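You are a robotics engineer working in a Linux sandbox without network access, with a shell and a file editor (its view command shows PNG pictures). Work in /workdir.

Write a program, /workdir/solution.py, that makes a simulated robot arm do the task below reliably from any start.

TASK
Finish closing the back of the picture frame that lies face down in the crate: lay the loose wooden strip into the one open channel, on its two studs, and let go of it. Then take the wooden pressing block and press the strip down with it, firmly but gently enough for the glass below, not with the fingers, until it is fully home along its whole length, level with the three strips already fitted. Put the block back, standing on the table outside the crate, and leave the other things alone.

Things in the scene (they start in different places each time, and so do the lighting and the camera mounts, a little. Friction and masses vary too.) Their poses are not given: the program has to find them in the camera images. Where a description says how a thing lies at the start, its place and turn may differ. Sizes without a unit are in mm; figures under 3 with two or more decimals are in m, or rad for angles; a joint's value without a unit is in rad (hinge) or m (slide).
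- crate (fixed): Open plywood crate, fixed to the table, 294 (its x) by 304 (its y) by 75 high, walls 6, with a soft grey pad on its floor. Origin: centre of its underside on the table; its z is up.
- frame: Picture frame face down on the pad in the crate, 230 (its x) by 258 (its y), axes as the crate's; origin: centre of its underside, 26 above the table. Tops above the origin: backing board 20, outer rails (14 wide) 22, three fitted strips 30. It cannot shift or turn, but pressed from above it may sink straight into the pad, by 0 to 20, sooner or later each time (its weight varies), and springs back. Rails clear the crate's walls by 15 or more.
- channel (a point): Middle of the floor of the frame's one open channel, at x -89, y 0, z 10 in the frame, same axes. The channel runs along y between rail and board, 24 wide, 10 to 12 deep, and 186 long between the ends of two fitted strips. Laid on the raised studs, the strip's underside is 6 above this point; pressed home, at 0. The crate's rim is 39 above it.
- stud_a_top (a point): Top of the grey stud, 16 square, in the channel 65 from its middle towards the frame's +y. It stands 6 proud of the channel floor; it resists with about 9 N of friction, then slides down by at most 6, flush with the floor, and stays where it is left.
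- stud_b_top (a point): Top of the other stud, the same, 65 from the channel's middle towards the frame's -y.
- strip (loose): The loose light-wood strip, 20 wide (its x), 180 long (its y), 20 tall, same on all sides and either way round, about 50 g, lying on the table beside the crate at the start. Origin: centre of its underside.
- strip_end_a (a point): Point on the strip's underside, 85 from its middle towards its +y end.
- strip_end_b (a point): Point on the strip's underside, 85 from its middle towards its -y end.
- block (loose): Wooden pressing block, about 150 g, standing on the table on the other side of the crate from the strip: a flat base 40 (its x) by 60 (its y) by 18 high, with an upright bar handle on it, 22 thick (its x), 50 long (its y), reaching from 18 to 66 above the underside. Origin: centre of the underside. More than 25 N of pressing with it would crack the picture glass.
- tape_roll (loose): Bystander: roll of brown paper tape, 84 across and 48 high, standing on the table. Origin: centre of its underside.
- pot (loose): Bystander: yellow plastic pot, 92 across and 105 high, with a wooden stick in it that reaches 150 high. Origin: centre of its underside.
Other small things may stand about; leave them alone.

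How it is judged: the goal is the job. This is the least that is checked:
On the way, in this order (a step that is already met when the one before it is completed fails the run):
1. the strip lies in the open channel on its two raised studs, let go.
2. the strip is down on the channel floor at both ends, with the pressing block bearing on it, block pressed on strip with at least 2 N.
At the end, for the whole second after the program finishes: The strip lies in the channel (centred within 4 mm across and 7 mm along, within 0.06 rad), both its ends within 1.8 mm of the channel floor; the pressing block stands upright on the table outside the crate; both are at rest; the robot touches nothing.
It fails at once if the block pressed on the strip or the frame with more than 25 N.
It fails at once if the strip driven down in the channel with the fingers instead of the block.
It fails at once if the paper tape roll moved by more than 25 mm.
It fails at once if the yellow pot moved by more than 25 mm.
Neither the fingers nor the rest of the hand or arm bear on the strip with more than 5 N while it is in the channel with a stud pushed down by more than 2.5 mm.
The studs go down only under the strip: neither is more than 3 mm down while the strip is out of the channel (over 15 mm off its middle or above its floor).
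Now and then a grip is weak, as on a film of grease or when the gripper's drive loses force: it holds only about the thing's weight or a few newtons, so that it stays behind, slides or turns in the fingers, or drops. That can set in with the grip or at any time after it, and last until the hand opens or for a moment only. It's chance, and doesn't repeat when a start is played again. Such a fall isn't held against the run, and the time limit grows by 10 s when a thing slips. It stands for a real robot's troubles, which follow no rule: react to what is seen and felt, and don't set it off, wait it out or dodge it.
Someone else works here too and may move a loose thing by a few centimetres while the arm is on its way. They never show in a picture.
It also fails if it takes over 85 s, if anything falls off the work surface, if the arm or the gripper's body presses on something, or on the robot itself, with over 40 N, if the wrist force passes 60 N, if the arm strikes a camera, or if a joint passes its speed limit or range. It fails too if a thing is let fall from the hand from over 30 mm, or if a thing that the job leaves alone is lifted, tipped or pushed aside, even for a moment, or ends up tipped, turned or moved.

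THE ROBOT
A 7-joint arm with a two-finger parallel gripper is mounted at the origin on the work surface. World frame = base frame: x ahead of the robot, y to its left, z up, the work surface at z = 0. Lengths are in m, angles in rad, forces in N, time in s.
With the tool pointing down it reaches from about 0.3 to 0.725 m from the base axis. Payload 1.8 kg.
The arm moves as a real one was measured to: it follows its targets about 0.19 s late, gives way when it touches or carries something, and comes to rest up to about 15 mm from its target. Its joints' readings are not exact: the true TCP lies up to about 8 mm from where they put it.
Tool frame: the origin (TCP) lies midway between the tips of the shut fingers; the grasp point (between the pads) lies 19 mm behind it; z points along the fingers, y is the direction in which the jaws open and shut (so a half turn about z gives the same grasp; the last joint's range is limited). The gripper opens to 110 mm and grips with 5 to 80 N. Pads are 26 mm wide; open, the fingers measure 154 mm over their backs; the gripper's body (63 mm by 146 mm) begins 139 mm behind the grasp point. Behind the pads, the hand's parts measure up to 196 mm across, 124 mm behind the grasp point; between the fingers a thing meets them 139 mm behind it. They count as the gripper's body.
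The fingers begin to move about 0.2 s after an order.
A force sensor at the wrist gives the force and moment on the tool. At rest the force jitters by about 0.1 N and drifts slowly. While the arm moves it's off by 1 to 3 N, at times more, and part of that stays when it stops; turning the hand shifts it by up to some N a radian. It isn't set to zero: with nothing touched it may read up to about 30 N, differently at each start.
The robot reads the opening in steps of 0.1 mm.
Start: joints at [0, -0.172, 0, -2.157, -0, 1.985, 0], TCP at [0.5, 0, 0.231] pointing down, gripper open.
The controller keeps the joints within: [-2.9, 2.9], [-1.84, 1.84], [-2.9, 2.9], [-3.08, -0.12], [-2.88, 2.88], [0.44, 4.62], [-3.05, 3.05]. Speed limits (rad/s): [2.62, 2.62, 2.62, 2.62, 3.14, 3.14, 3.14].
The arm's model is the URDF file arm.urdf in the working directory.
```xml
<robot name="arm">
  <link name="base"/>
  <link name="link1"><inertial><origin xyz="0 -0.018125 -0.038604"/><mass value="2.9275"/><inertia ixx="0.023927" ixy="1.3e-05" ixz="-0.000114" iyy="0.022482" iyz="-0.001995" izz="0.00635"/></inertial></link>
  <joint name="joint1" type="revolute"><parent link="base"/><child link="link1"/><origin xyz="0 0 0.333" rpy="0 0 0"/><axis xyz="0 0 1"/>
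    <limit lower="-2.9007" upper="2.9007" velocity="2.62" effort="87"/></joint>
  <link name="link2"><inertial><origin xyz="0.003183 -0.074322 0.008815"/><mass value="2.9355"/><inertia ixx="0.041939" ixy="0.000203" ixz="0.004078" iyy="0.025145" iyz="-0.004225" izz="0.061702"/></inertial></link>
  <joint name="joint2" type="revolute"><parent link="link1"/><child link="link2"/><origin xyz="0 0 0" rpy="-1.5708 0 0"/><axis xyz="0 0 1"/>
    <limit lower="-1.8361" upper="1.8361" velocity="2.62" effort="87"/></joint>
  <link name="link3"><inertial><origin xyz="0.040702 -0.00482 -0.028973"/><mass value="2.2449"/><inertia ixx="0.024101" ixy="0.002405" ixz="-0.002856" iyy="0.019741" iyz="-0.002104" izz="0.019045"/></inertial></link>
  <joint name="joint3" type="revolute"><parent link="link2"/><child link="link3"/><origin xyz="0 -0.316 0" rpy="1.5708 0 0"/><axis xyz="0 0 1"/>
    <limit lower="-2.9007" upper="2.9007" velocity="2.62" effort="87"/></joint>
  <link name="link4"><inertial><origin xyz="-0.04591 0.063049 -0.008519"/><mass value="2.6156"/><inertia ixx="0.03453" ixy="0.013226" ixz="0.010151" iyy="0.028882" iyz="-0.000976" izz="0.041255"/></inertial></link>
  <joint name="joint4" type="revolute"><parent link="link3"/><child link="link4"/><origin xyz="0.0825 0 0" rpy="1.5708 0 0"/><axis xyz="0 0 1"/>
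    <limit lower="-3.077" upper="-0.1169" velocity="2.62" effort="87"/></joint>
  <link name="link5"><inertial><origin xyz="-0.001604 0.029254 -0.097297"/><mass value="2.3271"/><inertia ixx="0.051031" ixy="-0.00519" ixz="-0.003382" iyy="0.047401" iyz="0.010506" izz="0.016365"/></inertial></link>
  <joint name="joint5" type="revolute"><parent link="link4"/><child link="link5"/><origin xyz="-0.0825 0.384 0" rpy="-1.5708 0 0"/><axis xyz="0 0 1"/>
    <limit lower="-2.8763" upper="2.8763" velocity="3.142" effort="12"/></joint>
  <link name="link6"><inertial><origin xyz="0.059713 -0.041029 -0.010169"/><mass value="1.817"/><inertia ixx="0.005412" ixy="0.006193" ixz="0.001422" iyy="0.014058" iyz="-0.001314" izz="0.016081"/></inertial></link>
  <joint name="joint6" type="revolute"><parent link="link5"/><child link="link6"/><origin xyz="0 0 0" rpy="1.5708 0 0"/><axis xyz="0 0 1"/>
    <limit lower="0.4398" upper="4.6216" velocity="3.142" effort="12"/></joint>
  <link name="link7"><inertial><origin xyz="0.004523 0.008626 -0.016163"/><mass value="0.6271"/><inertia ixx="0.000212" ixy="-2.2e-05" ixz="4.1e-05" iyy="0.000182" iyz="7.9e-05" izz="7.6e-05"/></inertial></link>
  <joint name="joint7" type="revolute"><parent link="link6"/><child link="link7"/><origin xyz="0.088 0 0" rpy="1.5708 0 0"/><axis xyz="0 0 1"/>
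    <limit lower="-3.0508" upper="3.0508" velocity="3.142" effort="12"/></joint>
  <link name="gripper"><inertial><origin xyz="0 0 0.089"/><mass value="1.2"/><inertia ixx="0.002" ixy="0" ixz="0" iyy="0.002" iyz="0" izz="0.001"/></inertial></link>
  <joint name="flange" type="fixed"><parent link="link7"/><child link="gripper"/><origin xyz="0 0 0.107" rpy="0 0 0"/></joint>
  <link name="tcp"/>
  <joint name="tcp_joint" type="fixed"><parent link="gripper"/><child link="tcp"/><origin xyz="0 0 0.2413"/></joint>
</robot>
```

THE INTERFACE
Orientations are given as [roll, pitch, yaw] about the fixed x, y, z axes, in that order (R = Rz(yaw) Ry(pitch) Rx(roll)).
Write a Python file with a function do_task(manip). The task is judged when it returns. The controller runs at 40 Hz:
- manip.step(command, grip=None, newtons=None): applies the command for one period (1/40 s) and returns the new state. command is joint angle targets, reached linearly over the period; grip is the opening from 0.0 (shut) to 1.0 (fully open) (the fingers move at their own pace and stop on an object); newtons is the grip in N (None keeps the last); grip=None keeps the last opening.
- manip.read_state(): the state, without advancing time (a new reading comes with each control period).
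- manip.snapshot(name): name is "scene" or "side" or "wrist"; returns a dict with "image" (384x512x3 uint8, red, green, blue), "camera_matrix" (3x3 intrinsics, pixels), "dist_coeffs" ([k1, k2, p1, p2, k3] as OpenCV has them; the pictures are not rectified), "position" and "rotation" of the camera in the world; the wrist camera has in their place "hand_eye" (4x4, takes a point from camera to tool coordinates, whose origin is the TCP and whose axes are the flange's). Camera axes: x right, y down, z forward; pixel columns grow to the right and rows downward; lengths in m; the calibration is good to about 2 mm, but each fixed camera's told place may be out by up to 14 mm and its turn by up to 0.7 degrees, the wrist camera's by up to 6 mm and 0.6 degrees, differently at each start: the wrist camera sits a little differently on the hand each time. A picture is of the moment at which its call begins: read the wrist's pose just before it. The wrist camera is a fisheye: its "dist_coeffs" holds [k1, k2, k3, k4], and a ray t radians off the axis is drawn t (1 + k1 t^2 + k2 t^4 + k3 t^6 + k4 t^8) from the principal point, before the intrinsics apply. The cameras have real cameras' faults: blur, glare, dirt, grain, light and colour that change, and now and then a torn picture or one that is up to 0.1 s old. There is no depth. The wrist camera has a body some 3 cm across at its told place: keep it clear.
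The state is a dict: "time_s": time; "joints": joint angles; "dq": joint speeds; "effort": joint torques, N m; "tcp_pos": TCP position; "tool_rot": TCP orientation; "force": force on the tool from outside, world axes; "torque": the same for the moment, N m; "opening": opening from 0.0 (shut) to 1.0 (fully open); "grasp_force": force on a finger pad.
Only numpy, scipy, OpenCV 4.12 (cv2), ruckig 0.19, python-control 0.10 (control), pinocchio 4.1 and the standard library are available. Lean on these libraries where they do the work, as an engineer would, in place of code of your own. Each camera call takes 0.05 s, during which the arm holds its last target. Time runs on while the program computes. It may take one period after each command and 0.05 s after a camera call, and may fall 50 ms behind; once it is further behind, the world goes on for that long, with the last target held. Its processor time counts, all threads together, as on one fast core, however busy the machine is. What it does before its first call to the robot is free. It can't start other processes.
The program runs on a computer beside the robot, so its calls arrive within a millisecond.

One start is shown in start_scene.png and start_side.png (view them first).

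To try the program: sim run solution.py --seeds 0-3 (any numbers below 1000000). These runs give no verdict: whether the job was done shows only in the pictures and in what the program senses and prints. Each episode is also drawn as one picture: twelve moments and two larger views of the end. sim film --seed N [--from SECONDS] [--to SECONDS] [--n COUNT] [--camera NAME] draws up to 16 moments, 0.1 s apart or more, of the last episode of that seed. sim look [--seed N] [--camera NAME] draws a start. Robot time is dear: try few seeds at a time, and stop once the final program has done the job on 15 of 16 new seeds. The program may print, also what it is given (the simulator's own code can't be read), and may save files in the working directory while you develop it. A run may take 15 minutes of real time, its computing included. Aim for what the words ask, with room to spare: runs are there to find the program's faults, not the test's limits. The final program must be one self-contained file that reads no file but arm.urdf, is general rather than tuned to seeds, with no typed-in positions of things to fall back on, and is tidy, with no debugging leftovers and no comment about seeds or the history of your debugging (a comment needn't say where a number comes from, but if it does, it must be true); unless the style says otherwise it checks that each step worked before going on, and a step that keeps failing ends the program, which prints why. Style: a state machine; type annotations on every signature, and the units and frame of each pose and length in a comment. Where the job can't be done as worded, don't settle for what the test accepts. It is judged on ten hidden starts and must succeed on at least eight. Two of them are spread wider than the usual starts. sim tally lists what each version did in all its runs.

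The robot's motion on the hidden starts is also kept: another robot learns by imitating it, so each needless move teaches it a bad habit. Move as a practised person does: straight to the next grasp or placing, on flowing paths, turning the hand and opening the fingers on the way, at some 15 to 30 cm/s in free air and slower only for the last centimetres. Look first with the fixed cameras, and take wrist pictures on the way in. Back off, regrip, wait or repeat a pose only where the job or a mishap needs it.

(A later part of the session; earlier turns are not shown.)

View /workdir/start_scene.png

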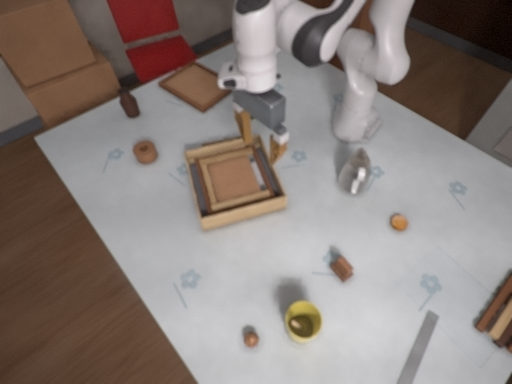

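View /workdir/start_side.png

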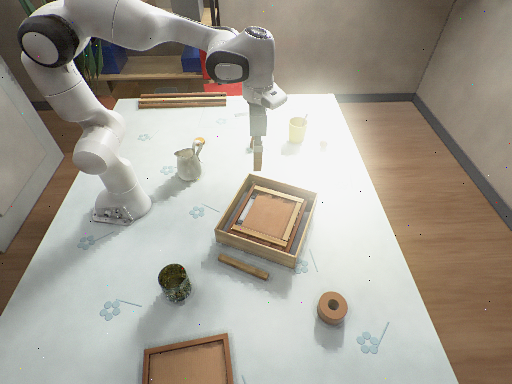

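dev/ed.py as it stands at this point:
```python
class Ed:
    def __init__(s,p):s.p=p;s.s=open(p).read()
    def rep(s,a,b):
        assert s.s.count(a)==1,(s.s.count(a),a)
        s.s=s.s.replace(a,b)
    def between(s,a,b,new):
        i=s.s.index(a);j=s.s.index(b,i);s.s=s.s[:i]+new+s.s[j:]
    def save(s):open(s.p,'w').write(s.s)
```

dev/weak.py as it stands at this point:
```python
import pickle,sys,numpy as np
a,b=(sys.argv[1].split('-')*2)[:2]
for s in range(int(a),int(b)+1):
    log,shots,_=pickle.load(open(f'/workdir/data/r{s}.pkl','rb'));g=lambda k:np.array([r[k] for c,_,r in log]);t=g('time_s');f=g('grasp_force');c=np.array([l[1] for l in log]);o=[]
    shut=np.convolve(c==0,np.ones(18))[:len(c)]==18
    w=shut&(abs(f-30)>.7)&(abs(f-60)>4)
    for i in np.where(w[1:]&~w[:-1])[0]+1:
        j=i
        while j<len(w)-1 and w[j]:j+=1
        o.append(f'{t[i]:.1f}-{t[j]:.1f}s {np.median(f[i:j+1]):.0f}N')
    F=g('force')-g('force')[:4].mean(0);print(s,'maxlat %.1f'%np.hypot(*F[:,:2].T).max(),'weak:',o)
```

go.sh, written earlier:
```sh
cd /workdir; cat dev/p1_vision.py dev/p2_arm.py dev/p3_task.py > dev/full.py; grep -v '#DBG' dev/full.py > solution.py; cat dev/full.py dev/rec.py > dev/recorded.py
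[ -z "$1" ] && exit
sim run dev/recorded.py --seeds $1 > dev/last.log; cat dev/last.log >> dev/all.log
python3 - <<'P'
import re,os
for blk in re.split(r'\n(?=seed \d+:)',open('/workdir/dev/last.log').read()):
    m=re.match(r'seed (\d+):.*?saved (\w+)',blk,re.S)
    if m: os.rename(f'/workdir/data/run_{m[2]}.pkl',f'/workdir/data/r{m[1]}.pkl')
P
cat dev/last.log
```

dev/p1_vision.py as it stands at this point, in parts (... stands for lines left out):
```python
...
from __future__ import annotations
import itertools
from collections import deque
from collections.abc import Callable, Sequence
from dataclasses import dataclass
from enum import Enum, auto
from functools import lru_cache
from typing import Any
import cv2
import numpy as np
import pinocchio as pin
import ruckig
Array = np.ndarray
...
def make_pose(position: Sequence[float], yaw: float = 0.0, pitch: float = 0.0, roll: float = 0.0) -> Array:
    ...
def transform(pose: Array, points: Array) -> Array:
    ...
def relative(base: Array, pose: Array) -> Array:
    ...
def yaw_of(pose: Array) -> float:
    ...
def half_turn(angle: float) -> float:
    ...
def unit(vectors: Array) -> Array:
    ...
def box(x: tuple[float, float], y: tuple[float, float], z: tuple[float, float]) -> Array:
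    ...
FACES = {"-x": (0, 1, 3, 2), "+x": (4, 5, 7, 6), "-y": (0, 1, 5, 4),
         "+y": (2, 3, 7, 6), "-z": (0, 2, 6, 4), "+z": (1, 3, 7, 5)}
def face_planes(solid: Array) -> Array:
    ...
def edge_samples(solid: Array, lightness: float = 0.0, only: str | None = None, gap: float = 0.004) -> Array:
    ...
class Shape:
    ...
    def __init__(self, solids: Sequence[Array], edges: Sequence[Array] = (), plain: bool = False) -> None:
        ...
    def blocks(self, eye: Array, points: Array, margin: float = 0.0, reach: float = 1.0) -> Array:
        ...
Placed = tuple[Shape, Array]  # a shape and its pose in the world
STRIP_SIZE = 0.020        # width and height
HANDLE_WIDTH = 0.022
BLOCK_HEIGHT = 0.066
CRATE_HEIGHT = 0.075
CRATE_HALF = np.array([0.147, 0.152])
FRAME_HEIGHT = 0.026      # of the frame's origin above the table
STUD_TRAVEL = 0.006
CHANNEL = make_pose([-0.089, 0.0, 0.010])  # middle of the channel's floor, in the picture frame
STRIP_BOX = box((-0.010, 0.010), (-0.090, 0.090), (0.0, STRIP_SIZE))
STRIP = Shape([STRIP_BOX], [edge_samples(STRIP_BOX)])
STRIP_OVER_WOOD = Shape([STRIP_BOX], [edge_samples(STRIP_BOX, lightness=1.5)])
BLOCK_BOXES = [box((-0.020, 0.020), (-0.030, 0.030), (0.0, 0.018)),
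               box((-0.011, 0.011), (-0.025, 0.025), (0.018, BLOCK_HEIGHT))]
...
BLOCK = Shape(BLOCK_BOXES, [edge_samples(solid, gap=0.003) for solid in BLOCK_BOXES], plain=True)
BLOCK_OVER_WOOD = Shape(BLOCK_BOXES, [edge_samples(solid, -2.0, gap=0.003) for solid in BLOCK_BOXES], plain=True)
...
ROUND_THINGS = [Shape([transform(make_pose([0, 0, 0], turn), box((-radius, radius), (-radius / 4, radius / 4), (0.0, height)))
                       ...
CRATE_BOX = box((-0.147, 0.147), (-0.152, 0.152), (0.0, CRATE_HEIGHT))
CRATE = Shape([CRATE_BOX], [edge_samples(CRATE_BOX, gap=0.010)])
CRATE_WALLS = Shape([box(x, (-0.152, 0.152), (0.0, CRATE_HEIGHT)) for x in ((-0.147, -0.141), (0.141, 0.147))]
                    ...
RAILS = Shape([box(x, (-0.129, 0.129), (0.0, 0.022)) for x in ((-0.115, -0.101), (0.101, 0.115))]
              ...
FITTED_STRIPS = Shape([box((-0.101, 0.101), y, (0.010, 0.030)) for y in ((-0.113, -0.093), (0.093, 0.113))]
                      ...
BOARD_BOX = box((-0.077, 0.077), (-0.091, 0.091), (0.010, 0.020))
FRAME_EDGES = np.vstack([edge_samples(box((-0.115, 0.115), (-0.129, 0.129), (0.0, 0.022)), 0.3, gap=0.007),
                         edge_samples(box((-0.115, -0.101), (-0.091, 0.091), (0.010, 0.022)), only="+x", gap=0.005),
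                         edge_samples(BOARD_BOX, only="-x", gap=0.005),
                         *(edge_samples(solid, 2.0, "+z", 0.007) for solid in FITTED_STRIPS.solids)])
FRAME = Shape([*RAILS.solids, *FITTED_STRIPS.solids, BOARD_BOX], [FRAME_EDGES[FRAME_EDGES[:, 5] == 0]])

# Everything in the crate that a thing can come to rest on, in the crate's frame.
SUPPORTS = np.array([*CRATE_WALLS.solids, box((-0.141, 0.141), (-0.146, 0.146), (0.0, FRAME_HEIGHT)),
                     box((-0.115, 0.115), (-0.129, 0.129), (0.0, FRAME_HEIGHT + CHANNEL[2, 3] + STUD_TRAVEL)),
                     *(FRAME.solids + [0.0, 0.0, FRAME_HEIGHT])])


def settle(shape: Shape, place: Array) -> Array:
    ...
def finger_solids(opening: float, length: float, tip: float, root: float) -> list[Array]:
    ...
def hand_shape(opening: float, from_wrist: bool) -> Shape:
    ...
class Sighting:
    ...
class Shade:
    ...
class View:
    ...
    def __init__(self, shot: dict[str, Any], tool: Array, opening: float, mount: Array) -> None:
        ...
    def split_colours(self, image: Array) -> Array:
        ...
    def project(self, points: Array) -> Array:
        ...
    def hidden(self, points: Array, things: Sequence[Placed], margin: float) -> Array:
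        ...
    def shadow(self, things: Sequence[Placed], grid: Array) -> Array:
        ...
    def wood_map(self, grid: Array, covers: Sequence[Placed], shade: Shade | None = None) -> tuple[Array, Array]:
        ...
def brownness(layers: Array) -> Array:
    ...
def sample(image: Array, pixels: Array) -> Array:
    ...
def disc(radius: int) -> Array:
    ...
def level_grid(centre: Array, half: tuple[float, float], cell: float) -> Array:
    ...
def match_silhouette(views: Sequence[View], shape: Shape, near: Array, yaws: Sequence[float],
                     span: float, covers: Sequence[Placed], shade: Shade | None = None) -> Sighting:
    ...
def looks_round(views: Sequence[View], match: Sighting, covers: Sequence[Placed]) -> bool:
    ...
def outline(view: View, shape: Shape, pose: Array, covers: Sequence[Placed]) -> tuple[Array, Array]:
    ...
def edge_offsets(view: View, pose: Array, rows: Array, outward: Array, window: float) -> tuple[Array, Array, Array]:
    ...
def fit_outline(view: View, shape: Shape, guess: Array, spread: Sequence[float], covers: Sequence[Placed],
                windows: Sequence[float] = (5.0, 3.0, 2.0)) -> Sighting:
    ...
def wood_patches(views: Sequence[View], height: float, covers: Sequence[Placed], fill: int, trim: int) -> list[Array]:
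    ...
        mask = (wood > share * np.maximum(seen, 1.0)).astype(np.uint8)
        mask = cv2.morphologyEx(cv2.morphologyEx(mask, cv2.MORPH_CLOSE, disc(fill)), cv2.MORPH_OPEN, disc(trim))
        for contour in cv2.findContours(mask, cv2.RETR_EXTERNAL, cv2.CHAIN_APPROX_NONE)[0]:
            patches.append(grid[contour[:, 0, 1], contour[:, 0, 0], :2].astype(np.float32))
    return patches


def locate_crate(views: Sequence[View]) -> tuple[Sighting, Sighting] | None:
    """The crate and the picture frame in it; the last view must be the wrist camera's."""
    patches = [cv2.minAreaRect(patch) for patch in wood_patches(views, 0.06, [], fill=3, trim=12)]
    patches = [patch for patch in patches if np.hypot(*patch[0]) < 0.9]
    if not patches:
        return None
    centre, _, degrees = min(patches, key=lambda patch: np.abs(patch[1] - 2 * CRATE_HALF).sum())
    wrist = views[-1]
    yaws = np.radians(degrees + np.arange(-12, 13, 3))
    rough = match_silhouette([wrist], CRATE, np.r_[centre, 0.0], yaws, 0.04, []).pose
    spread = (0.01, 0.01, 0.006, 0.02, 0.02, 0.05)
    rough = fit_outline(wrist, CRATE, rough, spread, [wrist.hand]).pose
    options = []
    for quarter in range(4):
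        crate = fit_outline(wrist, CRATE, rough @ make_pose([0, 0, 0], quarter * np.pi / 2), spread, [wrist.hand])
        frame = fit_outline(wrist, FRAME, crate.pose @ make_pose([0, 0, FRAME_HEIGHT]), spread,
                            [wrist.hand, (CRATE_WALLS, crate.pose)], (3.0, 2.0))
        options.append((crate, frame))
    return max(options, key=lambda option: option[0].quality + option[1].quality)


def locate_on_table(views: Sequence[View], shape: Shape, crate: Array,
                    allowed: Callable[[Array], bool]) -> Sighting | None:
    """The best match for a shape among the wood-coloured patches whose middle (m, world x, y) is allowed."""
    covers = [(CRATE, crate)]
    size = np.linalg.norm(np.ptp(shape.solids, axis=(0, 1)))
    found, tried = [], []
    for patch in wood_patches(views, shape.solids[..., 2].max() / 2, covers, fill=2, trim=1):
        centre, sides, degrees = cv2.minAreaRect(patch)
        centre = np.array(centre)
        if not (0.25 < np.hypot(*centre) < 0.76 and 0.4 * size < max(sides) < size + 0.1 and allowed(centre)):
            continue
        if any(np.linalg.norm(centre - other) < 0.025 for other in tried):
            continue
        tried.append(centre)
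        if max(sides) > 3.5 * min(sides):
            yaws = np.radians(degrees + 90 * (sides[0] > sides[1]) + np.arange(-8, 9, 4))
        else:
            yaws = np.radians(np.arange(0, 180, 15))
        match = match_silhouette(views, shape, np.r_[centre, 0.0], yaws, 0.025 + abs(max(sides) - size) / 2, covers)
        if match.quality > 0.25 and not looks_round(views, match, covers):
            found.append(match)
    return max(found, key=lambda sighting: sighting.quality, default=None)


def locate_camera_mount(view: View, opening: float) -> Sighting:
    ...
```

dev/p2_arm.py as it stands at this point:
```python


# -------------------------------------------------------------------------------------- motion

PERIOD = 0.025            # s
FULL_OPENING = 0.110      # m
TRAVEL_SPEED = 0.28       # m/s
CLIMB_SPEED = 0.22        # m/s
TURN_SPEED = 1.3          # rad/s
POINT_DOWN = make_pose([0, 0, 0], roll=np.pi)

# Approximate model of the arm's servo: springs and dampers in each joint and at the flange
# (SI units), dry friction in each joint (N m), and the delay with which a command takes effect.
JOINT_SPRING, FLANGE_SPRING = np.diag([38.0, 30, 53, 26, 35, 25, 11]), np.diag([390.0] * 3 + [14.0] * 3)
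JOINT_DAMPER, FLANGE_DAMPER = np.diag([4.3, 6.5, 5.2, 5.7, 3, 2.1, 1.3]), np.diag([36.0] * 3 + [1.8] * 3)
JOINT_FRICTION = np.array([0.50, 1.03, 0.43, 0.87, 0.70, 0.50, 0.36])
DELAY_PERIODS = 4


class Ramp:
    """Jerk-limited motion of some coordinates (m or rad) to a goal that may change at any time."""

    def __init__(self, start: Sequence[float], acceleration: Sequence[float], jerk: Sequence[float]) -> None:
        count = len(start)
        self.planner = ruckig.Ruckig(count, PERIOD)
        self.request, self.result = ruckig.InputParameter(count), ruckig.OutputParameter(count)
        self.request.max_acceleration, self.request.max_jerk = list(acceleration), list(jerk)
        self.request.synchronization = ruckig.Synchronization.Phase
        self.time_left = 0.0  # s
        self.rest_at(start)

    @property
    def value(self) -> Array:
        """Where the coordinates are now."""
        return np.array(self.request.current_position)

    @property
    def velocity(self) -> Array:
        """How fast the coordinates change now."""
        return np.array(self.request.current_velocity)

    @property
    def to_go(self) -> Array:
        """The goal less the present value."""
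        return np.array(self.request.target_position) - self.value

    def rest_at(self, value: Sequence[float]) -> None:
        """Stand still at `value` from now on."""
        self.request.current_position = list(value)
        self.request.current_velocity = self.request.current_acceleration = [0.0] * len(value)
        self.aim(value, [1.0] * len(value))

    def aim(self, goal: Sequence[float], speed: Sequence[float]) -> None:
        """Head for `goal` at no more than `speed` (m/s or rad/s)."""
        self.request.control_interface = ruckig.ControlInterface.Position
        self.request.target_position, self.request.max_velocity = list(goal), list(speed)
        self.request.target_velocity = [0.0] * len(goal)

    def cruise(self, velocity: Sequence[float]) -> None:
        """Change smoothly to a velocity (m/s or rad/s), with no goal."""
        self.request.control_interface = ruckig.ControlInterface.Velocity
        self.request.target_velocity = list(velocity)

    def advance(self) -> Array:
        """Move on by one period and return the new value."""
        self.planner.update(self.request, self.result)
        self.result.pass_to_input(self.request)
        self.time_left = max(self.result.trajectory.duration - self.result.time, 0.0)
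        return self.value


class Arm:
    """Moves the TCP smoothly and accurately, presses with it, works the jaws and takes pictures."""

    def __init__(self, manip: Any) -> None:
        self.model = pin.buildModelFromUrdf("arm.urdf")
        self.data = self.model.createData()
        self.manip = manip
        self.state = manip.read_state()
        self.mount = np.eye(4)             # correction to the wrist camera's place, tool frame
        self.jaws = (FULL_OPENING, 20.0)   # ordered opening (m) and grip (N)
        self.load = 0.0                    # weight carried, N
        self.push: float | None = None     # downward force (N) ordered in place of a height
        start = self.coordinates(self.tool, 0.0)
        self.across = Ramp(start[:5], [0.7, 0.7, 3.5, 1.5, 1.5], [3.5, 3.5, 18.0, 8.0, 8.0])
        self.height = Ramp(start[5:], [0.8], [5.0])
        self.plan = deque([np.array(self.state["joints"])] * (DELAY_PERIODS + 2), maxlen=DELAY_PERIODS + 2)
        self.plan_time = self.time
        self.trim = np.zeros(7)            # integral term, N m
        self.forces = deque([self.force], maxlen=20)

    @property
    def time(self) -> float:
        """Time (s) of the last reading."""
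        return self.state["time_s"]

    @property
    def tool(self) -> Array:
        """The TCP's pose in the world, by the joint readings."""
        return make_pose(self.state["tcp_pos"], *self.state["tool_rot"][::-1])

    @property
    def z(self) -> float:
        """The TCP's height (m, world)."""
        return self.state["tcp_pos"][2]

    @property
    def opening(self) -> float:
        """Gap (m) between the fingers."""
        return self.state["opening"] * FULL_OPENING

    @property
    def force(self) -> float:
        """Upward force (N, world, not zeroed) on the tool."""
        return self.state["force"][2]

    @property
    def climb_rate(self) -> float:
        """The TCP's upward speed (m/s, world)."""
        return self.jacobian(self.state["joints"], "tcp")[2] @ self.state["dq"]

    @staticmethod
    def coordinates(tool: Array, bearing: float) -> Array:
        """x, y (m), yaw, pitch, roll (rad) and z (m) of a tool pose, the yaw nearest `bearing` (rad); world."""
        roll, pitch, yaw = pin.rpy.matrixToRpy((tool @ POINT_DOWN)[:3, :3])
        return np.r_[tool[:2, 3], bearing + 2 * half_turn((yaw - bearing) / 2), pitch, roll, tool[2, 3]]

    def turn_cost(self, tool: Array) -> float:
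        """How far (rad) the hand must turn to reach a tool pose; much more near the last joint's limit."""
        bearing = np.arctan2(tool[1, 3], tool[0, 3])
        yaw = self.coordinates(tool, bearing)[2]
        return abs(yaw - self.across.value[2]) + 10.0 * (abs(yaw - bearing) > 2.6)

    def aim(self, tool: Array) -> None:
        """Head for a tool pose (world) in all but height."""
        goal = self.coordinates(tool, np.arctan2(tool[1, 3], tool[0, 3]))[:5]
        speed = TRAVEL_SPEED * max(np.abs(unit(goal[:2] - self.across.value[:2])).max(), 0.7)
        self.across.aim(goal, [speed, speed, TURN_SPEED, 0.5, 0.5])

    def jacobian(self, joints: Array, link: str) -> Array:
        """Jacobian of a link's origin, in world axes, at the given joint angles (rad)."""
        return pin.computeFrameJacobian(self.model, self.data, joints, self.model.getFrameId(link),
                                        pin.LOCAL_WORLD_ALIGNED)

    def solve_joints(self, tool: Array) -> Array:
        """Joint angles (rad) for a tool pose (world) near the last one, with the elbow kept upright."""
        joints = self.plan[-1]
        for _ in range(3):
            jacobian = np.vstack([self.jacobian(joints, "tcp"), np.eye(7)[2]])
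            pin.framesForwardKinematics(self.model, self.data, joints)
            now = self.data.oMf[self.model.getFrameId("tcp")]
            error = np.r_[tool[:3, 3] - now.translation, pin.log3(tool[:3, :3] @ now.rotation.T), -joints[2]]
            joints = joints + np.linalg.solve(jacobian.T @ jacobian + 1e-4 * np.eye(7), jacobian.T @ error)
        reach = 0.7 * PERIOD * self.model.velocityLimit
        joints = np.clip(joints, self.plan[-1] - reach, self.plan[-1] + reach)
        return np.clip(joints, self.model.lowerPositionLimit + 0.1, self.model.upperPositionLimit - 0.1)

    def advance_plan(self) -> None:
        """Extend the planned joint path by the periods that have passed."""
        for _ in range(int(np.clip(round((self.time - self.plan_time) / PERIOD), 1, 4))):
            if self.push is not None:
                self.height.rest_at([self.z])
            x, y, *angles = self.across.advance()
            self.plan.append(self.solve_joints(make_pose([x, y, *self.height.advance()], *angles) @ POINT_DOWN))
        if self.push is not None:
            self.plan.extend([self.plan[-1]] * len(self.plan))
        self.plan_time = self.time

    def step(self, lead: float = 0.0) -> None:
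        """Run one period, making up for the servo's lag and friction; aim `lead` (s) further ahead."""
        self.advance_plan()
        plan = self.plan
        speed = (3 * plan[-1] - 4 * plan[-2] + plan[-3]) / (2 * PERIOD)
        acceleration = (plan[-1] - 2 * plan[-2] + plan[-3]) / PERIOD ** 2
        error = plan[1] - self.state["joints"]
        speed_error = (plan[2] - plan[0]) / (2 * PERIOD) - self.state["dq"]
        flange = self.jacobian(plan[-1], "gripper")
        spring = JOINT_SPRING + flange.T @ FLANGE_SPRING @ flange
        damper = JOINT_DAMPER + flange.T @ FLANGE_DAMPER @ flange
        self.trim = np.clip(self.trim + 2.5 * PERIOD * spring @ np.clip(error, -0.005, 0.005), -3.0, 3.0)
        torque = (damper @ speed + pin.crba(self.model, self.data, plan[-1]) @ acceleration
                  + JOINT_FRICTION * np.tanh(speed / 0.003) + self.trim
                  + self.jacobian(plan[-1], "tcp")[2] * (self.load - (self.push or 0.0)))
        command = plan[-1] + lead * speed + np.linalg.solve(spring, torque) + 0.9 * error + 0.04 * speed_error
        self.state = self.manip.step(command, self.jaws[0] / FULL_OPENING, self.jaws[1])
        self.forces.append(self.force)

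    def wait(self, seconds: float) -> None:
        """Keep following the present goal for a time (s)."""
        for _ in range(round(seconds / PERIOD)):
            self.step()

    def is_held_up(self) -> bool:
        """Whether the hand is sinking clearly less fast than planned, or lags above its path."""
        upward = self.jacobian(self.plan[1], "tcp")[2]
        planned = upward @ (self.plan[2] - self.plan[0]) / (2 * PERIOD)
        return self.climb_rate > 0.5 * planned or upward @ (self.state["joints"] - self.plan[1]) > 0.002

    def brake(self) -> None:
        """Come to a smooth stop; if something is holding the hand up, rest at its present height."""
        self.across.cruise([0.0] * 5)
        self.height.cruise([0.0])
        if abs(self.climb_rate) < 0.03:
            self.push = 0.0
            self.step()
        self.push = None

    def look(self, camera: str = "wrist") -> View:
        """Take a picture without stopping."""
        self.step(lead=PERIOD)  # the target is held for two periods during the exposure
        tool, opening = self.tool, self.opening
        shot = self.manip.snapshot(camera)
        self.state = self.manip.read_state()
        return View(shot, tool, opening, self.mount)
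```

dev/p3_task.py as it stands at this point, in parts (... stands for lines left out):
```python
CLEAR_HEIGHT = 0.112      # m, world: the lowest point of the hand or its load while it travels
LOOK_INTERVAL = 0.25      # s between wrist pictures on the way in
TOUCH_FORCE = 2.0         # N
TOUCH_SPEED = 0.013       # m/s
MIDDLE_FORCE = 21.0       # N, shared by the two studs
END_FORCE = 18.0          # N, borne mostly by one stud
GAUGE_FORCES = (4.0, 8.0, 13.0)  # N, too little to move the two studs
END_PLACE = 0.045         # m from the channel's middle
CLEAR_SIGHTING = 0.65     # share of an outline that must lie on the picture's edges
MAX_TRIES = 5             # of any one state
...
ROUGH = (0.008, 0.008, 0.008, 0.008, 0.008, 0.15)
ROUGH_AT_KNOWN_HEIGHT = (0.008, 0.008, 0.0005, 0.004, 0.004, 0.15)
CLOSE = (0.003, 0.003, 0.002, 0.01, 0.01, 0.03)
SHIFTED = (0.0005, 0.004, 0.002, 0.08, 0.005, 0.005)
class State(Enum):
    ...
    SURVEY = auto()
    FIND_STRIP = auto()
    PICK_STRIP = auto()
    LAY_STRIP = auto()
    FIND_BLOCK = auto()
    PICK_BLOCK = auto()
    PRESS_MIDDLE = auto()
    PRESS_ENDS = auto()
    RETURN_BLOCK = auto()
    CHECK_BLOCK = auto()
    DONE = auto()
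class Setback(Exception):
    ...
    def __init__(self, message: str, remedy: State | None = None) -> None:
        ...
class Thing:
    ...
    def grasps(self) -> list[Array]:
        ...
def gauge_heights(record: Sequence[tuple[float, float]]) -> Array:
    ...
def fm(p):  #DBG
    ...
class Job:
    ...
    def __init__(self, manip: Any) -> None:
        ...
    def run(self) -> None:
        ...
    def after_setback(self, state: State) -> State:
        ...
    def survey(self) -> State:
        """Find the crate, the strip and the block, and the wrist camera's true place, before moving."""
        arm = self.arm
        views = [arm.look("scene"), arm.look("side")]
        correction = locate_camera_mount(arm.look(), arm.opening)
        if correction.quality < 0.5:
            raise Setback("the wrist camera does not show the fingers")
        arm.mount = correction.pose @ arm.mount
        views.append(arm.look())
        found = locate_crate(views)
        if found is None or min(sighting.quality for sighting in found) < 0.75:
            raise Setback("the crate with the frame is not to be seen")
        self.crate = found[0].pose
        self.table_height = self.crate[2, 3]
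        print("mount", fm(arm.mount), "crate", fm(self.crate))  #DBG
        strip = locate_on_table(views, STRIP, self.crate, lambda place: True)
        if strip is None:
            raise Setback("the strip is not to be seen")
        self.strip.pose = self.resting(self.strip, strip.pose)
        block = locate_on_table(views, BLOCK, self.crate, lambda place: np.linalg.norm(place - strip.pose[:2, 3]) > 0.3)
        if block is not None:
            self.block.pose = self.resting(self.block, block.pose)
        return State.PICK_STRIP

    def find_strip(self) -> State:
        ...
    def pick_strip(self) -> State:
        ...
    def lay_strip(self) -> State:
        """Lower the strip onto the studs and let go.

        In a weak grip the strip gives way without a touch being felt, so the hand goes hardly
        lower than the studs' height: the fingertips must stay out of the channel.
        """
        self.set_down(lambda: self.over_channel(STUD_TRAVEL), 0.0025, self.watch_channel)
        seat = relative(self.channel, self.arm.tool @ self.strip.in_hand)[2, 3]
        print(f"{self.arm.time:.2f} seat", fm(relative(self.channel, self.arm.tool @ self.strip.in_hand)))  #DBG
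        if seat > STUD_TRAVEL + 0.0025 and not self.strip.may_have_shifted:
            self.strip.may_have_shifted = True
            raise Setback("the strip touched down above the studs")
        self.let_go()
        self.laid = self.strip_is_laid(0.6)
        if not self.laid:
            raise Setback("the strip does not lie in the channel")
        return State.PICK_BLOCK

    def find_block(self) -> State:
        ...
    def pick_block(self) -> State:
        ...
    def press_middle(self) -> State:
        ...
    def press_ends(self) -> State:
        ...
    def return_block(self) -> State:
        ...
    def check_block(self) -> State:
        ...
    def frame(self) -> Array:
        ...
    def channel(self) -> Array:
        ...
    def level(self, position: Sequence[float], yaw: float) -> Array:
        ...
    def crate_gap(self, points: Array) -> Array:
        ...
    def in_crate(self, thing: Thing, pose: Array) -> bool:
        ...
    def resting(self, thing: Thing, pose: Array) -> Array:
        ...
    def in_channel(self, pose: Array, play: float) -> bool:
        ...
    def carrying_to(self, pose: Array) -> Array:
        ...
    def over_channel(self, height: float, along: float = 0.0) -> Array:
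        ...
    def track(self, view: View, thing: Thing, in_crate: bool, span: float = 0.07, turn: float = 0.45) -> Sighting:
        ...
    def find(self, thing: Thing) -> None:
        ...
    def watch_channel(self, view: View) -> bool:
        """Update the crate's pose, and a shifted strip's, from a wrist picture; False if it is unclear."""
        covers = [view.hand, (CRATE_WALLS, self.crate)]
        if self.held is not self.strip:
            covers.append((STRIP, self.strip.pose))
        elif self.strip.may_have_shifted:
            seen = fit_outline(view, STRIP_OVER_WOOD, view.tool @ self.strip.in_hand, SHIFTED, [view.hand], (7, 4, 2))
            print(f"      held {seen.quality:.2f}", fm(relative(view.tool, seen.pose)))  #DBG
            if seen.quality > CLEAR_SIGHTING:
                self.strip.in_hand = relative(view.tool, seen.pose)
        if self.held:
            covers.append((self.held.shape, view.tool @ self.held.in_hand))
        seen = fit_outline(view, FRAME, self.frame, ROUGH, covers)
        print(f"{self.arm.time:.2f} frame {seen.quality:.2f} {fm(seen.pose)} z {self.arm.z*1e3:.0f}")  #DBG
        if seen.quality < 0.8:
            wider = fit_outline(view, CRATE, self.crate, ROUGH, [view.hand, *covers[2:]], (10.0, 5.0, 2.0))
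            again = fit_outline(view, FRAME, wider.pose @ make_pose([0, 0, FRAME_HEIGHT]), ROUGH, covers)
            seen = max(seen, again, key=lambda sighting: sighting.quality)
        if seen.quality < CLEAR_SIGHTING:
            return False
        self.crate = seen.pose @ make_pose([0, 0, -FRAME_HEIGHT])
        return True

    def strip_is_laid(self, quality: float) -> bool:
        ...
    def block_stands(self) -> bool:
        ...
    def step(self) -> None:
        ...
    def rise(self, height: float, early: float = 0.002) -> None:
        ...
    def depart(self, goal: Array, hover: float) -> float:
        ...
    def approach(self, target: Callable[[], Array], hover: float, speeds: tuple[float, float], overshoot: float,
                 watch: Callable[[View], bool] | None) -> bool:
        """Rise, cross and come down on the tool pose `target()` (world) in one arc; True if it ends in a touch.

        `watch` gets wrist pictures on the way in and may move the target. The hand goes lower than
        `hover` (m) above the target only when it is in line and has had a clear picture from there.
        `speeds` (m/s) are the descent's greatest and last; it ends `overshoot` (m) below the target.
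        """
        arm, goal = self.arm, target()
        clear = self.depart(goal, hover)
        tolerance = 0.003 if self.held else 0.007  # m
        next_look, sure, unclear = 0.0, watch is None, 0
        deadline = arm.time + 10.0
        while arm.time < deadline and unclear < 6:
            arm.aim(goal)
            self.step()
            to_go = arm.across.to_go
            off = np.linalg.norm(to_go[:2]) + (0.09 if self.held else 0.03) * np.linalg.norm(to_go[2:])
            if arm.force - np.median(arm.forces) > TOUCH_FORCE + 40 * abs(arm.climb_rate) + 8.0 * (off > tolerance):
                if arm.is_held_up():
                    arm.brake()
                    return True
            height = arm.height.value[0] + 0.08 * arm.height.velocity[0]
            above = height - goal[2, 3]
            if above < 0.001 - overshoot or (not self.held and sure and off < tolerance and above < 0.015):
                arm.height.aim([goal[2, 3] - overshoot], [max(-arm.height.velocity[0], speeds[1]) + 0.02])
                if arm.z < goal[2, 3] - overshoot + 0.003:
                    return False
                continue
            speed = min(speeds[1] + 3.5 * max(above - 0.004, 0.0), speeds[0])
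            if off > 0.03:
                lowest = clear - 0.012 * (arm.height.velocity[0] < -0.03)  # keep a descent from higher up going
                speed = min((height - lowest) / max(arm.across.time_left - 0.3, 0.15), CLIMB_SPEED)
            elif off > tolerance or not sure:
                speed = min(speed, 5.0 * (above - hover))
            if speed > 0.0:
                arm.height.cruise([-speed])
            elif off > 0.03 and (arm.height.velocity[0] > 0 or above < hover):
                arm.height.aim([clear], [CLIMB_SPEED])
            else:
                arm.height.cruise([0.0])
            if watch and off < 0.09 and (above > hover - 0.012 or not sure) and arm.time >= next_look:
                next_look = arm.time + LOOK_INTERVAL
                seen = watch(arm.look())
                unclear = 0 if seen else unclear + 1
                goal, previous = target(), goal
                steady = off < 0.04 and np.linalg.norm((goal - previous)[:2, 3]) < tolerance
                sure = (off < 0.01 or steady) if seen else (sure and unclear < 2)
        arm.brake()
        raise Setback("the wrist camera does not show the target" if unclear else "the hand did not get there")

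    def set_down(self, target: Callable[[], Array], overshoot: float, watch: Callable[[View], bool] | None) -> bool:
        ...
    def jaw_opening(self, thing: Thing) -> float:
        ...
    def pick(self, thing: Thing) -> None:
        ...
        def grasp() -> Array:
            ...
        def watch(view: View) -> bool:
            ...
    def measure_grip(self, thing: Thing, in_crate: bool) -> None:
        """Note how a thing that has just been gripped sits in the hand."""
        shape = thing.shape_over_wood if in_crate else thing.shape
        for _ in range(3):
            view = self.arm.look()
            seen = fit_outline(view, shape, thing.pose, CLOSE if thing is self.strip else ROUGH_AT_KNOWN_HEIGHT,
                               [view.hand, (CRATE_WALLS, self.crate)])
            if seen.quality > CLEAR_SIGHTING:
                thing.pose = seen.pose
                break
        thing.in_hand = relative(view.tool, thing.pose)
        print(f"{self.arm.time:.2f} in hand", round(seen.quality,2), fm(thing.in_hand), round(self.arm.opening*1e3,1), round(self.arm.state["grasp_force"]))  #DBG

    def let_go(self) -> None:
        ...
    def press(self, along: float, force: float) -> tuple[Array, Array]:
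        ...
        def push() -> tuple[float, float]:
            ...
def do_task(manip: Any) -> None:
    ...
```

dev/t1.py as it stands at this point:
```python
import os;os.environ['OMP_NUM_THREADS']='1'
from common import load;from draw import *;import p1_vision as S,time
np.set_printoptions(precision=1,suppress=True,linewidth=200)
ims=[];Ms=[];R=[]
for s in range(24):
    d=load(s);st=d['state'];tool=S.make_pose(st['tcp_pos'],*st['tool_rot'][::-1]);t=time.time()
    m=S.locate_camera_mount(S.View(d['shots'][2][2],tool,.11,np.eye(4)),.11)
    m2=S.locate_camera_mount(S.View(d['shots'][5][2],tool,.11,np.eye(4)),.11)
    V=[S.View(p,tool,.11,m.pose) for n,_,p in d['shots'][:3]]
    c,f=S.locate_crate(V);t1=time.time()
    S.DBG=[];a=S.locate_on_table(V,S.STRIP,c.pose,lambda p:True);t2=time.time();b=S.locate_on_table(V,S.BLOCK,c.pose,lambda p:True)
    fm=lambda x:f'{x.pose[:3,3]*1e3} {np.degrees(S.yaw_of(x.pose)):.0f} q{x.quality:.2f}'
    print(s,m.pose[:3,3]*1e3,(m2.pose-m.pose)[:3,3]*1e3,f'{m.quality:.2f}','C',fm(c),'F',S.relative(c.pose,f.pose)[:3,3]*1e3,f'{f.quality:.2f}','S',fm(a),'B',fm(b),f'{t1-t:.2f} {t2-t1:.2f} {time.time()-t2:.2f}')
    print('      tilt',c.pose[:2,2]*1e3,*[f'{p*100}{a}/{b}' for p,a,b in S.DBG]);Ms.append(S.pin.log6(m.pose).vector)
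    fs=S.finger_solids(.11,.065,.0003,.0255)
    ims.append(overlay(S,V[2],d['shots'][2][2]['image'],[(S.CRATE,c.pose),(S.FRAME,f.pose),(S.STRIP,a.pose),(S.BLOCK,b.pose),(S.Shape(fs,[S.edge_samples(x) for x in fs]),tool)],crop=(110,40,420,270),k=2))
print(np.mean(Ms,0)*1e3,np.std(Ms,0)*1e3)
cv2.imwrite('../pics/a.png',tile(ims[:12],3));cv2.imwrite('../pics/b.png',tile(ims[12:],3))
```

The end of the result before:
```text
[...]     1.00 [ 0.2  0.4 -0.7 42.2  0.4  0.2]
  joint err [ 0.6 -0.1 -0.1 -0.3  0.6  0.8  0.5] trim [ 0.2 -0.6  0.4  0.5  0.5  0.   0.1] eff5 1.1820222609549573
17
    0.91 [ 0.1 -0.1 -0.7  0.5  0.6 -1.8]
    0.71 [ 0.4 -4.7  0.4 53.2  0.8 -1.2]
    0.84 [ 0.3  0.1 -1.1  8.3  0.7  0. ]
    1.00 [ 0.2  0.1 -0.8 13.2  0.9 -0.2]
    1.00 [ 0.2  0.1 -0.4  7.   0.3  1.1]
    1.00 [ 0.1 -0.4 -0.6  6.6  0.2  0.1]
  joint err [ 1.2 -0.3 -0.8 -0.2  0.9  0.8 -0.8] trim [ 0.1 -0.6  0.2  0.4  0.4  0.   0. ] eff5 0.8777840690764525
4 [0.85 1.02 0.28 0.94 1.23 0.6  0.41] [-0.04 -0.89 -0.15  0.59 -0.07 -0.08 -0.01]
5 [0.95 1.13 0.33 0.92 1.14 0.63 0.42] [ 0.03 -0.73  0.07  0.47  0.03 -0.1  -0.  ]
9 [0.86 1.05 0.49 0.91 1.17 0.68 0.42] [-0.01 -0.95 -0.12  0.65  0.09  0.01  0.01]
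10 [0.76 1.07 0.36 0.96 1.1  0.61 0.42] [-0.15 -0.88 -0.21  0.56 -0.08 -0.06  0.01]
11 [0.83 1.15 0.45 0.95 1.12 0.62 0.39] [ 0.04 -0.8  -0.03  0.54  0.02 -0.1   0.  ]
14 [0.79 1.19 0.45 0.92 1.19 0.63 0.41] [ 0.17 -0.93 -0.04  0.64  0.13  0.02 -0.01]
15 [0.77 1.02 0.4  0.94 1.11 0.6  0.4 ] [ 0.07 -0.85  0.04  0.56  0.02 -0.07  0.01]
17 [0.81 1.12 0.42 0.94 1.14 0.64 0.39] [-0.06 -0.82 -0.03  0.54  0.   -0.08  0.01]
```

```bash
cd /workdir/dev; python3 - <<'E'
from ed import Ed
e=Ed('p1_vision.py')
e.rep("# Everything in the crate that",'''# The crate's wood with the frame's, whichever way round they lie, in the crate's frame.
CRATE_WOOD = Shape([*CRATE_WALLS.solids, box((-0.12, 0.12), (-0.12, 0.12), (FRAME_HEIGHT, FRAME_HEIGHT + 0.022))])

# Everything in the crate that''')
e.between("    rough = match_silhouette([wrist], CRATE,","def locate_on_table",'''    rough = match_silhouette([wrist], CRATE_WOOD, np.r_[centre, 0.0], yaws, 0.05, []).pose
    spread = (0.01, 0.01, 0.003, 0.02, 0.02, 0.05)
    options = []
    for shift in ((0.0, 0.0), (0.015, 0.0), (-0.015, 0.0), (0.0, 0.015), (0.0, -0.015)):
        start = fit_outline(wrist, CRATE, rough @ make_pose([*shift, 0.0]), spread, [wrist.hand]).pose
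        for quarter in range(4):
            crate = fit_outline(wrist, CRATE, start @ make_pose([0, 0, 0], quarter * np.pi / 2), spread, [wrist.hand])
            frame = fit_outline(wrist, FRAME, crate.pose @ make_pose([0, 0, FRAME_HEIGHT]), spread,
                                [wrist.hand, (CRATE_WALLS, crate.pose)], (3.0, 2.0))
            options.append(Sighting(crate.pose, min(crate.quality, frame.quality)))
        if max(option.quality for option in options) > 0.85:
            break
    return max(options, key=lambda option: option.quality)


''')
e.rep('''-> tuple[Sighting, Sighting] | None:
    """The crate and the picture frame in it; the last''','''-> Sighting | None:
    """The crate, turned the way the frame's open channel shows; the last''')
e.rep("""    return max(options, key""","""    print("options", np.round([o.quality for o in options], 2))  #DBG
    return max(options, key""")
e.save()

e=Ed('p2_arm.py')
e.rep("[0.50, 1.03, 0.43, 0.87, 0.70, 0.50, 0.36]","[0.68, 1.03, 0.40, 0.88, 1.08, 0.57, 0.38]")
e.rep("        self.request.synchronization = ruckig.Synchronization.Phase\n","")
e.rep('''        self.planner.update(self.request, self.result)
''','''        try:
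            self.request.synchronization = ruckig.Synchronization.Phase
            self.planner.update(self.request, self.result)
        except ruckig.RuckigError:  # a vanishingly short move can't always be synchronised
            self.request.synchronization = ruckig.Synchronization.No
            self.request.current_velocity = np.round(self.velocity, 6).tolist()
            self.request.current_acceleration = np.round(self.request.current_acceleration, 4).tolist()
            self.planner.update(self.request, self.result)
''')
e.rep('''        speed = TRAVEL_SPEED * max(np.abs(unit(goal[:2] - self.across.value[:2])).max(), 0.7)
        self.across.aim(goal,''','''        speed = round(TRAVEL_SPEED * max(np.abs(unit(goal[:2] - self.across.value[:2])).max(), 0.7), 2)
        self.across.aim(goal.round(6),''')
e.save()

e=Ed('p3_task.py')
e.between("        views = [arm.look(\"scene\"), arm.look(\"side\")]","        self.table_height = self.crate[2, 3]",'''        arm.mount = np.eye(4)
        views = [arm.look("scene"), arm.look("side")]
        correction = locate_camera_mount(arm.look(), arm.opening)
        if correction.quality < 0.5:
            raise Setback("the wrist camera does not show the fingers")
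        arm.mount = correction.pose
        views.append(arm.look())
        crate = locate_crate(views)
        if crate is None or crate.quality < 0.75:
            raise Setback("the crate with the frame is not to be seen")
        self.crate = crate.pose
''')
e.rep("if arm.z < goal[2, 3] - overshoot + 0.003:","if arm.z < goal[2, 3] - overshoot + (0.001 if self.held else 0.003):")
e.rep('''                speed = min(speed, 5.0 * (above - hover))
''','''                speed = min(speed, 5.0 * (above - hover))
            elif self.held is self.strip and above > 0.006 and np.linalg.norm((goal - arm.tool)[:2, 3]) > 0.0012:
                speed = min(speed, 5.0 * (above - 0.008))  # stay above the rail until the hand is truly in line
''')
e.rep('''        if seat > STUD_TRAVEL + 0.0025 and not self.strip.may_have_shifted:''','''        if seat > STUD_TRAVEL + (0.012 if self.strip.may_have_shifted else 0.0025):''')
e.rep('''            if seen.quality > CLEAR_SIGHTING:
                self.strip.in_hand = relative(view.tool, seen.pose)''','''            shift = relative(view.tool @ self.strip.in_hand, seen.pose)
            if seen.quality > 0.85 and (abs(shift[1, 3]) > 0.0015 or abs(shift[2, 1]) > 0.08):
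                self.strip.in_hand = self.strip.in_hand @ shift''')
e.between('''        shape = thing.shape_over_wood if in_crate else thing.shape
        for _ in range(3):''',"            if seen.quality > CLEAR_SIGHTING:\n                thing.pose = seen.pose\n                break",'''        shape = thing.shape_over_wood if in_crate else thing.shape
        hand = self.arm.tool @ POINT_DOWN
        before = relative(hand, thing.pose)  # the jaws have since centred it and turned it square
        thing.pose = hand @ make_pose(before[:3, 3] * [1, 0, 1], np.copysign(np.pi / 2, yaw_of(before)))
        for _ in range(3):
            view = self.arm.look()
            seen = fit_outline(view, shape, thing.pose, GRIPPED, [view.hand, (CRATE_WALLS, self.crate)])
''')
e.rep("SHIFTED = ","GRIPPED = (0.0007, 0.004, 0.0015, 0.005, 0.005, 0.01)\nSHIFTED = ")
e.save()
E
sed -i 's/c,f=S.locate_crate(V)/c=f=S.locate_crate(V)/' t1.py; python3 t1.py | grep options
python3 - <<'E'
# stress the ramp offline for numerical failures
import subprocess;subprocess.run(['bash','go.sh'])
import full as S,numpy as np
r=np.random.default_rng(0);R=S.Ramp([.5,0,0,0,0],[0.7, 0.7, 3.5, 1.5, 1.5], [3.5, 3.5, 18.0, 8.0, 8.0]);H=S.Ramp([.1],[.8],[5.]);g=R.value
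for k in range(15000):
    g=g*.9+r.normal(size=5)*[.2,.2,1,.02,.02] if k%8==0 else g+r.normal(size=5)*10**r.uniform(-6,-2);mode=r.random();z=r.uniform(0,.2)
    for i in range(r.integers(5,50)):
        sp=round(.28*max(np.abs(S.unit(g[:2]-R.value[:2])).max(),.7),2)
        R.aim(g.round(6),[sp,sp,1.3,.5,.5]) if mode>.1 else R.cruise([0.]*5);R.advance()
        H.cruise([-r.uniform(0,.2)]) if mode>.6 else H.aim([z],[max(-H.velocity[0],.03)+.02 if mode>.3 else .22]);H.advance()
print('ramp ok')
E
bash go.sh 12-13 | grep -vE ' (frame|strip|block) (0\.[89]|1\.0)|drawn|saved';bash go.sh 16-19 | grep -vE ' (frame|strip|block) (0\.[89]|1\.0)|drawn|saved'; python3 weak.py 12-19
```

```text
options [0.3 0.8 0.4 0.9]
options [1.  0.5 0.8 0.4]
options [0.4 0.8 0.4 0.9]
options [1.  0.6 0.8 0.7]
options [0.3 0.7 0.5 1. ]
options [0.5 0.8 0.6 0.9]
options [0.5 0.8 0.6 0.9]
options [0.5 0.8 0.4 0.9]
options [1.  0.4 0.8 0.3]
options [1.  0.6 0.8 0.5]
options [0.4 0.7 0.5 1. ]
options [0.5 0.8 0.5 1. ]
options [0.5 0.8 0.5 1. ]
options [0.4 0.8 0.5 1. ]
options [1.  0.5 0.8 0.5]
options [0.4 0.8 0.3 1. ]
options [0.3 0.8 0.4 1. ]
options [0.4 0.5 0.4 0.6 0.5 0.6 0.5 0.6 0.3 0.5 0.4 0.6 0.3 0.5 0.4 0.6 0.4 0.5 0.4 0.6]
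options [0.4 0.5 0.3 0.5 0.4 0.5 0.3 0.5 0.4 0.3 0.3 0.4 0.4 0.5 0.3 0.5 0.4 0.5 0.3 0.5]
options [0.5 0.8 0.5 0.9]
options [1.  0.5 0.9 0.5]
options [0.5 0.8 0.4 0.9]
options [1.  0.4 0.8 0.4]
options [0.4 0.8 0.6 1. ]
ramp ok
seed 12: ran (29.44 s, 0.52 s of it while the program computed)
  peaks (forces smoothed over 0.04 s; joint_speed as a share of its limit): {'wrist_N': 18.88, 'joint_speed': 0.25}
  printed:
    options [0.44 0.78 0.39 1.  ]
    mount [-3.1  1.1  2.2] [ 0.  1. -1.] crate [594.6   7.8   5.5] [  -5.  -13. -580.]
    4.04 in hand 1.0 [-0.5  0.   9. ] [-3141.    -1. -1568.] 17.1 22
    10.52 seat [ 0.3 -0.2  4.5] [   0.    0. 3141.]
    laid 0.9736842105263158 [ 1.1 -0.4  4.2] [    2.     3. -3138.]
    12.52 block 0.65 [398.3 390.    5.5] [  -8.  -22. -332.] z 112
    14.32 in hand 1.0 [-1.   0.2 23.9] [-3141.    -0.  1572.] 19.5 60
    The block went down 5.0 mm with the strip.
    slid 0.000885861600150202 [9.1657601  4.99732102 7.38547149]
    Done: the strip is home and the block is back on the table.
seed 13: ran (23.87 s, 0.42 s of it while the program computed)
  peaks (forces smoothed over 0.04 s; joint_speed as a share of its limit): {'wrist_N': 18.42, 'joint_speed': 0.51}; upsets: ['strip was moved 32 mm at 1.1 s']
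  printed:
    options [0.41 0.78 0.5  0.99]
    mount [-1.7 -3.   1.5] [ 1.  1. -1.] crate [615.1  29.4   5.7] [  -3.  -20. -430.]
    1.72 strip 0.63 [ 520.6 -238.5   -5.1] [-20.  -8. 618.] z 117
    3.24 in hand 1.0 [-1.9  0.5  9.1] [-3141.    -1. -1567.] 17.7 30
    7.09 seat [ 0.2 -0.6  4.4] [-1. -0.  2.]
    laid 1.0 [ 0.1 -0.6  2.5] [5. 8. 4.]
    8.72 block 0.72 [512.2 312.6   5.7] [-20.   3. 695.] z 113
    10.52 in hand 0.94 [-1.8  0.3 24.7] [-3141.     0. -1570.] 19.7 60
    12.07 frame 0.70 [614.   36.5  34.5] [ -12.  -15. -429.] z 136
    The block went down 6.0 mm with the strip.
    slid -0.0007043037031740848 [6.10634898 6.07649329 6.02473541]
    Done: the strip is home and the block is back on the table.
2 run
seed 16: ran (27.97 s, 0.59 s of it while the program computed)
  peaks (forces smoothed over 0.04 s; joint_speed as a share of its limit): {'wrist_N': 19.94, 'joint_speed': 0.48}; upsets: ['strip was moved 20 mm at 1.7 s']
  printed:
    options [0.27 0.82 0.37 0.97]
    mount [1.8 1.2 1.7] [ 1.  1. -1.] crate [ 605.1 -117.8    7.9] [ -19.  -14. -274.]
    4.09 in hand 1.0 [0.5 0.1 8.9] [-3141.    -1. -1568.] 17.6 30
    7.69 seat [ 0.1 -0.3  7.3] [    0.     0. -3139.]
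    laid 0.9035087719298246 [ 1.1 -0.7  4.7] [    3.     4. -3139.]
    12.22 in hand 1.0 [-1.4  0.  26.2] [-3141.    -0. -1571.] 19.7 60
    14.59 frame 0.77 [ 606.2 -113.1   33.4] [ -10.  -18. -287.] z 137
    The block went down 8.6 mm with the strip.
    slid -0.0004052310242682357 [9.10833465 8.7567231  8.56552574]
    Done: the strip is home and the block is back on the table.
seed 17: ran (26.55 s, 1.05 s of it while the program computed)
  peaks (forces smoothed over 0.04 s; joint_speed as a share of its limit): {'wrist_N': 18.1, 'joint_speed': 0.47}
  printed:
    options [0.44 0.44 0.44 0.58 0.37 0.48 0.41 0.57 0.27 0.44 0.39 0.58 0.38 0.46
     0.41 0.52 0.51 0.54 0.51 0.6 ]
    0.3 s, SURVEY: the crate with the frame is not to be seen
    options [0.46 0.44 0.51 0.6  0.5  0.57 0.52 0.54 0.37 0.43 0.42 0.6  0.47 0.45
     0.5  0.6  0.51 0.6  0.52 0.61]
    0.8 s, SURVEY: the crate with the frame is not to be seen
    options [0.48 0.5  0.55 0.55 0.5  0.6  0.55 0.59 0.29 0.43 0.38 0.59 0.48 0.52
     0.55 0.58 0.5  0.55 0.56 0.59]
    1.2 s, SURVEY: the crate with the frame is not to be seen
    options [0.24 0.78 0.39 1.  ]
    mount [-4.8  1.2  2.1] [ 1.  1. -2.] crate [687.  -74.8   8.7] [ -22.  -22. -242.]
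    3.05 strip 0.67 [442.1 251.4   6.3] [   5.   30. 2255.] z 147
    3.30 strip 0.54 [439.2 258.3   7.6] [   3.   31. 2198.] z 117
    4.85 in hand 1.0 [-1.   0.2  9.6] [ 3141.    -0. -1565.] 17.6 30
    6.70 frame 0.69 [690.1 -70.   33.7] [ -28.  -21. -237.] z 121
    8.68 seat [0.3 0.4 6.4] [   0.    1. 3141.]
    laid 0.9473684210526315 [1.2 0.1 4.5] [    3.     3. -3139.]
    10.90 block 0.71 [ 510.3 -440.4    8.7] [ -24.    3. 1007.] z 113
    11.15 block 0.78 [ 515.6 -430.     8.7] [ -24.    6. 1089.] z 112
    12.65 in hand 0.86 [-1.4  0.2 25.3] [-3141.    -0. -1570.] 19.7 60
    The block went down 5.6 mm with the strip.
    slid -0.00409963671011573 [6.08150102 6.04944958 5.58545014]
    Done: the strip is home and the block is back on the table.
seed 18: ran (29.89 s, 0.72 s of it while the program computed)
  peaks (forces smoothed over 0.04 s; joint_speed as a share of its limit): {'wrist_N': 18.6, 'joint_speed': 0.39}; upsets: ['strip was moved 35 mm at 1.8 s']
  printed:
    options [0.39 0.77 0.39 0.89]
    mount [ 2.  -0.3  2. ] [ 0.  0. -1.] crate [626.9  55.5   5.6] [   3.  -18. -756.]
    1.99 strip 0.60 [524.7 368.1   1.3] [-18.  -4. 795.] z 136
    4.02 in hand 1.0 [-0.6  0.4  8.4] [-3141.    -0. -1566.] 17.7 30
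    7.74 seat [-0.5  0.4  4.5] [2. 2. 1.]
    laid 1.0 [-0.7  0.5  4.2] [6. 8. 2.]
    12.14 in hand 0.8 [-2.4  0.4 24.1] [-3141.    -0.  1572.] 19.7 60
    12.6 s, PRESS_MIDDLE: the block slipped from the fingers
    table search (0.6480398178100586, '[ 497.1 -381.4    0. ] [   0.   -0. 2618.]')
    15.12 in hand 0.83 [-2.4  0.5 24.5] [-3142.    -0.  1573.] 19.5 60
    The block went down 5.5 mm with the strip.
    slid -0.0021987540000083863 [5.8700114  5.83055181 5.47317412]
    Done: the strip is home and the block is back on the table.
seed 19: ran (23.93 s, 0.48 s of it while the program computed)
  peaks (forces smoothed over 0.04 s; joint_speed as a share of its limit): {'wrist_N': 18.91, 'joint_speed': 0.52}
  printed:
    options [0.45 0.77 0.4  0.94]
    mount [-0.5  3.6 -0.8] [ 1.  1. -2.] crate [623.4  12.8   6.1] [   3.  -18. -798.]
    3.73 in hand 1.0 [-1.2  0.3  8.9] [ 3141.     1. -1567.] 17.7 30
    7.11 seat [-0.6  0.6  8. ] [1. 1. 0.]
    laid 0.9736842105263158 [-0.3  0.2  6.4] [-2.  0. -1.]
    10.93 in hand 0.9 [-1.4  0.1 24.5] [ 3141.    -0. -1570.] 19.4 60
    The block went down 6.0 mm with the strip.
    slid -0.005178391667869934 [5.9665534  5.98993223 5.97645593]
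    Done: the strip is home and the block is back on the table.
4 run
12 maxlat 5.8 weak: ['4.1-10.5s 12N', '19.0-19.1s 45N']
13 maxlat 4.7 weak: []
14 maxlat 4.3 weak: ['4.2-4.7s 1N']
15 maxlat 6.3 weak: []
16 maxlat 6.9 weak: []
17 maxlat 3.2 weak: []
18 maxlat 4.2 weak: ['12.2-12.6s 5N']
19 maxlat 2.9 weak: ['6.1-6.2s 6N', '11.0-11.2s 22N']
```

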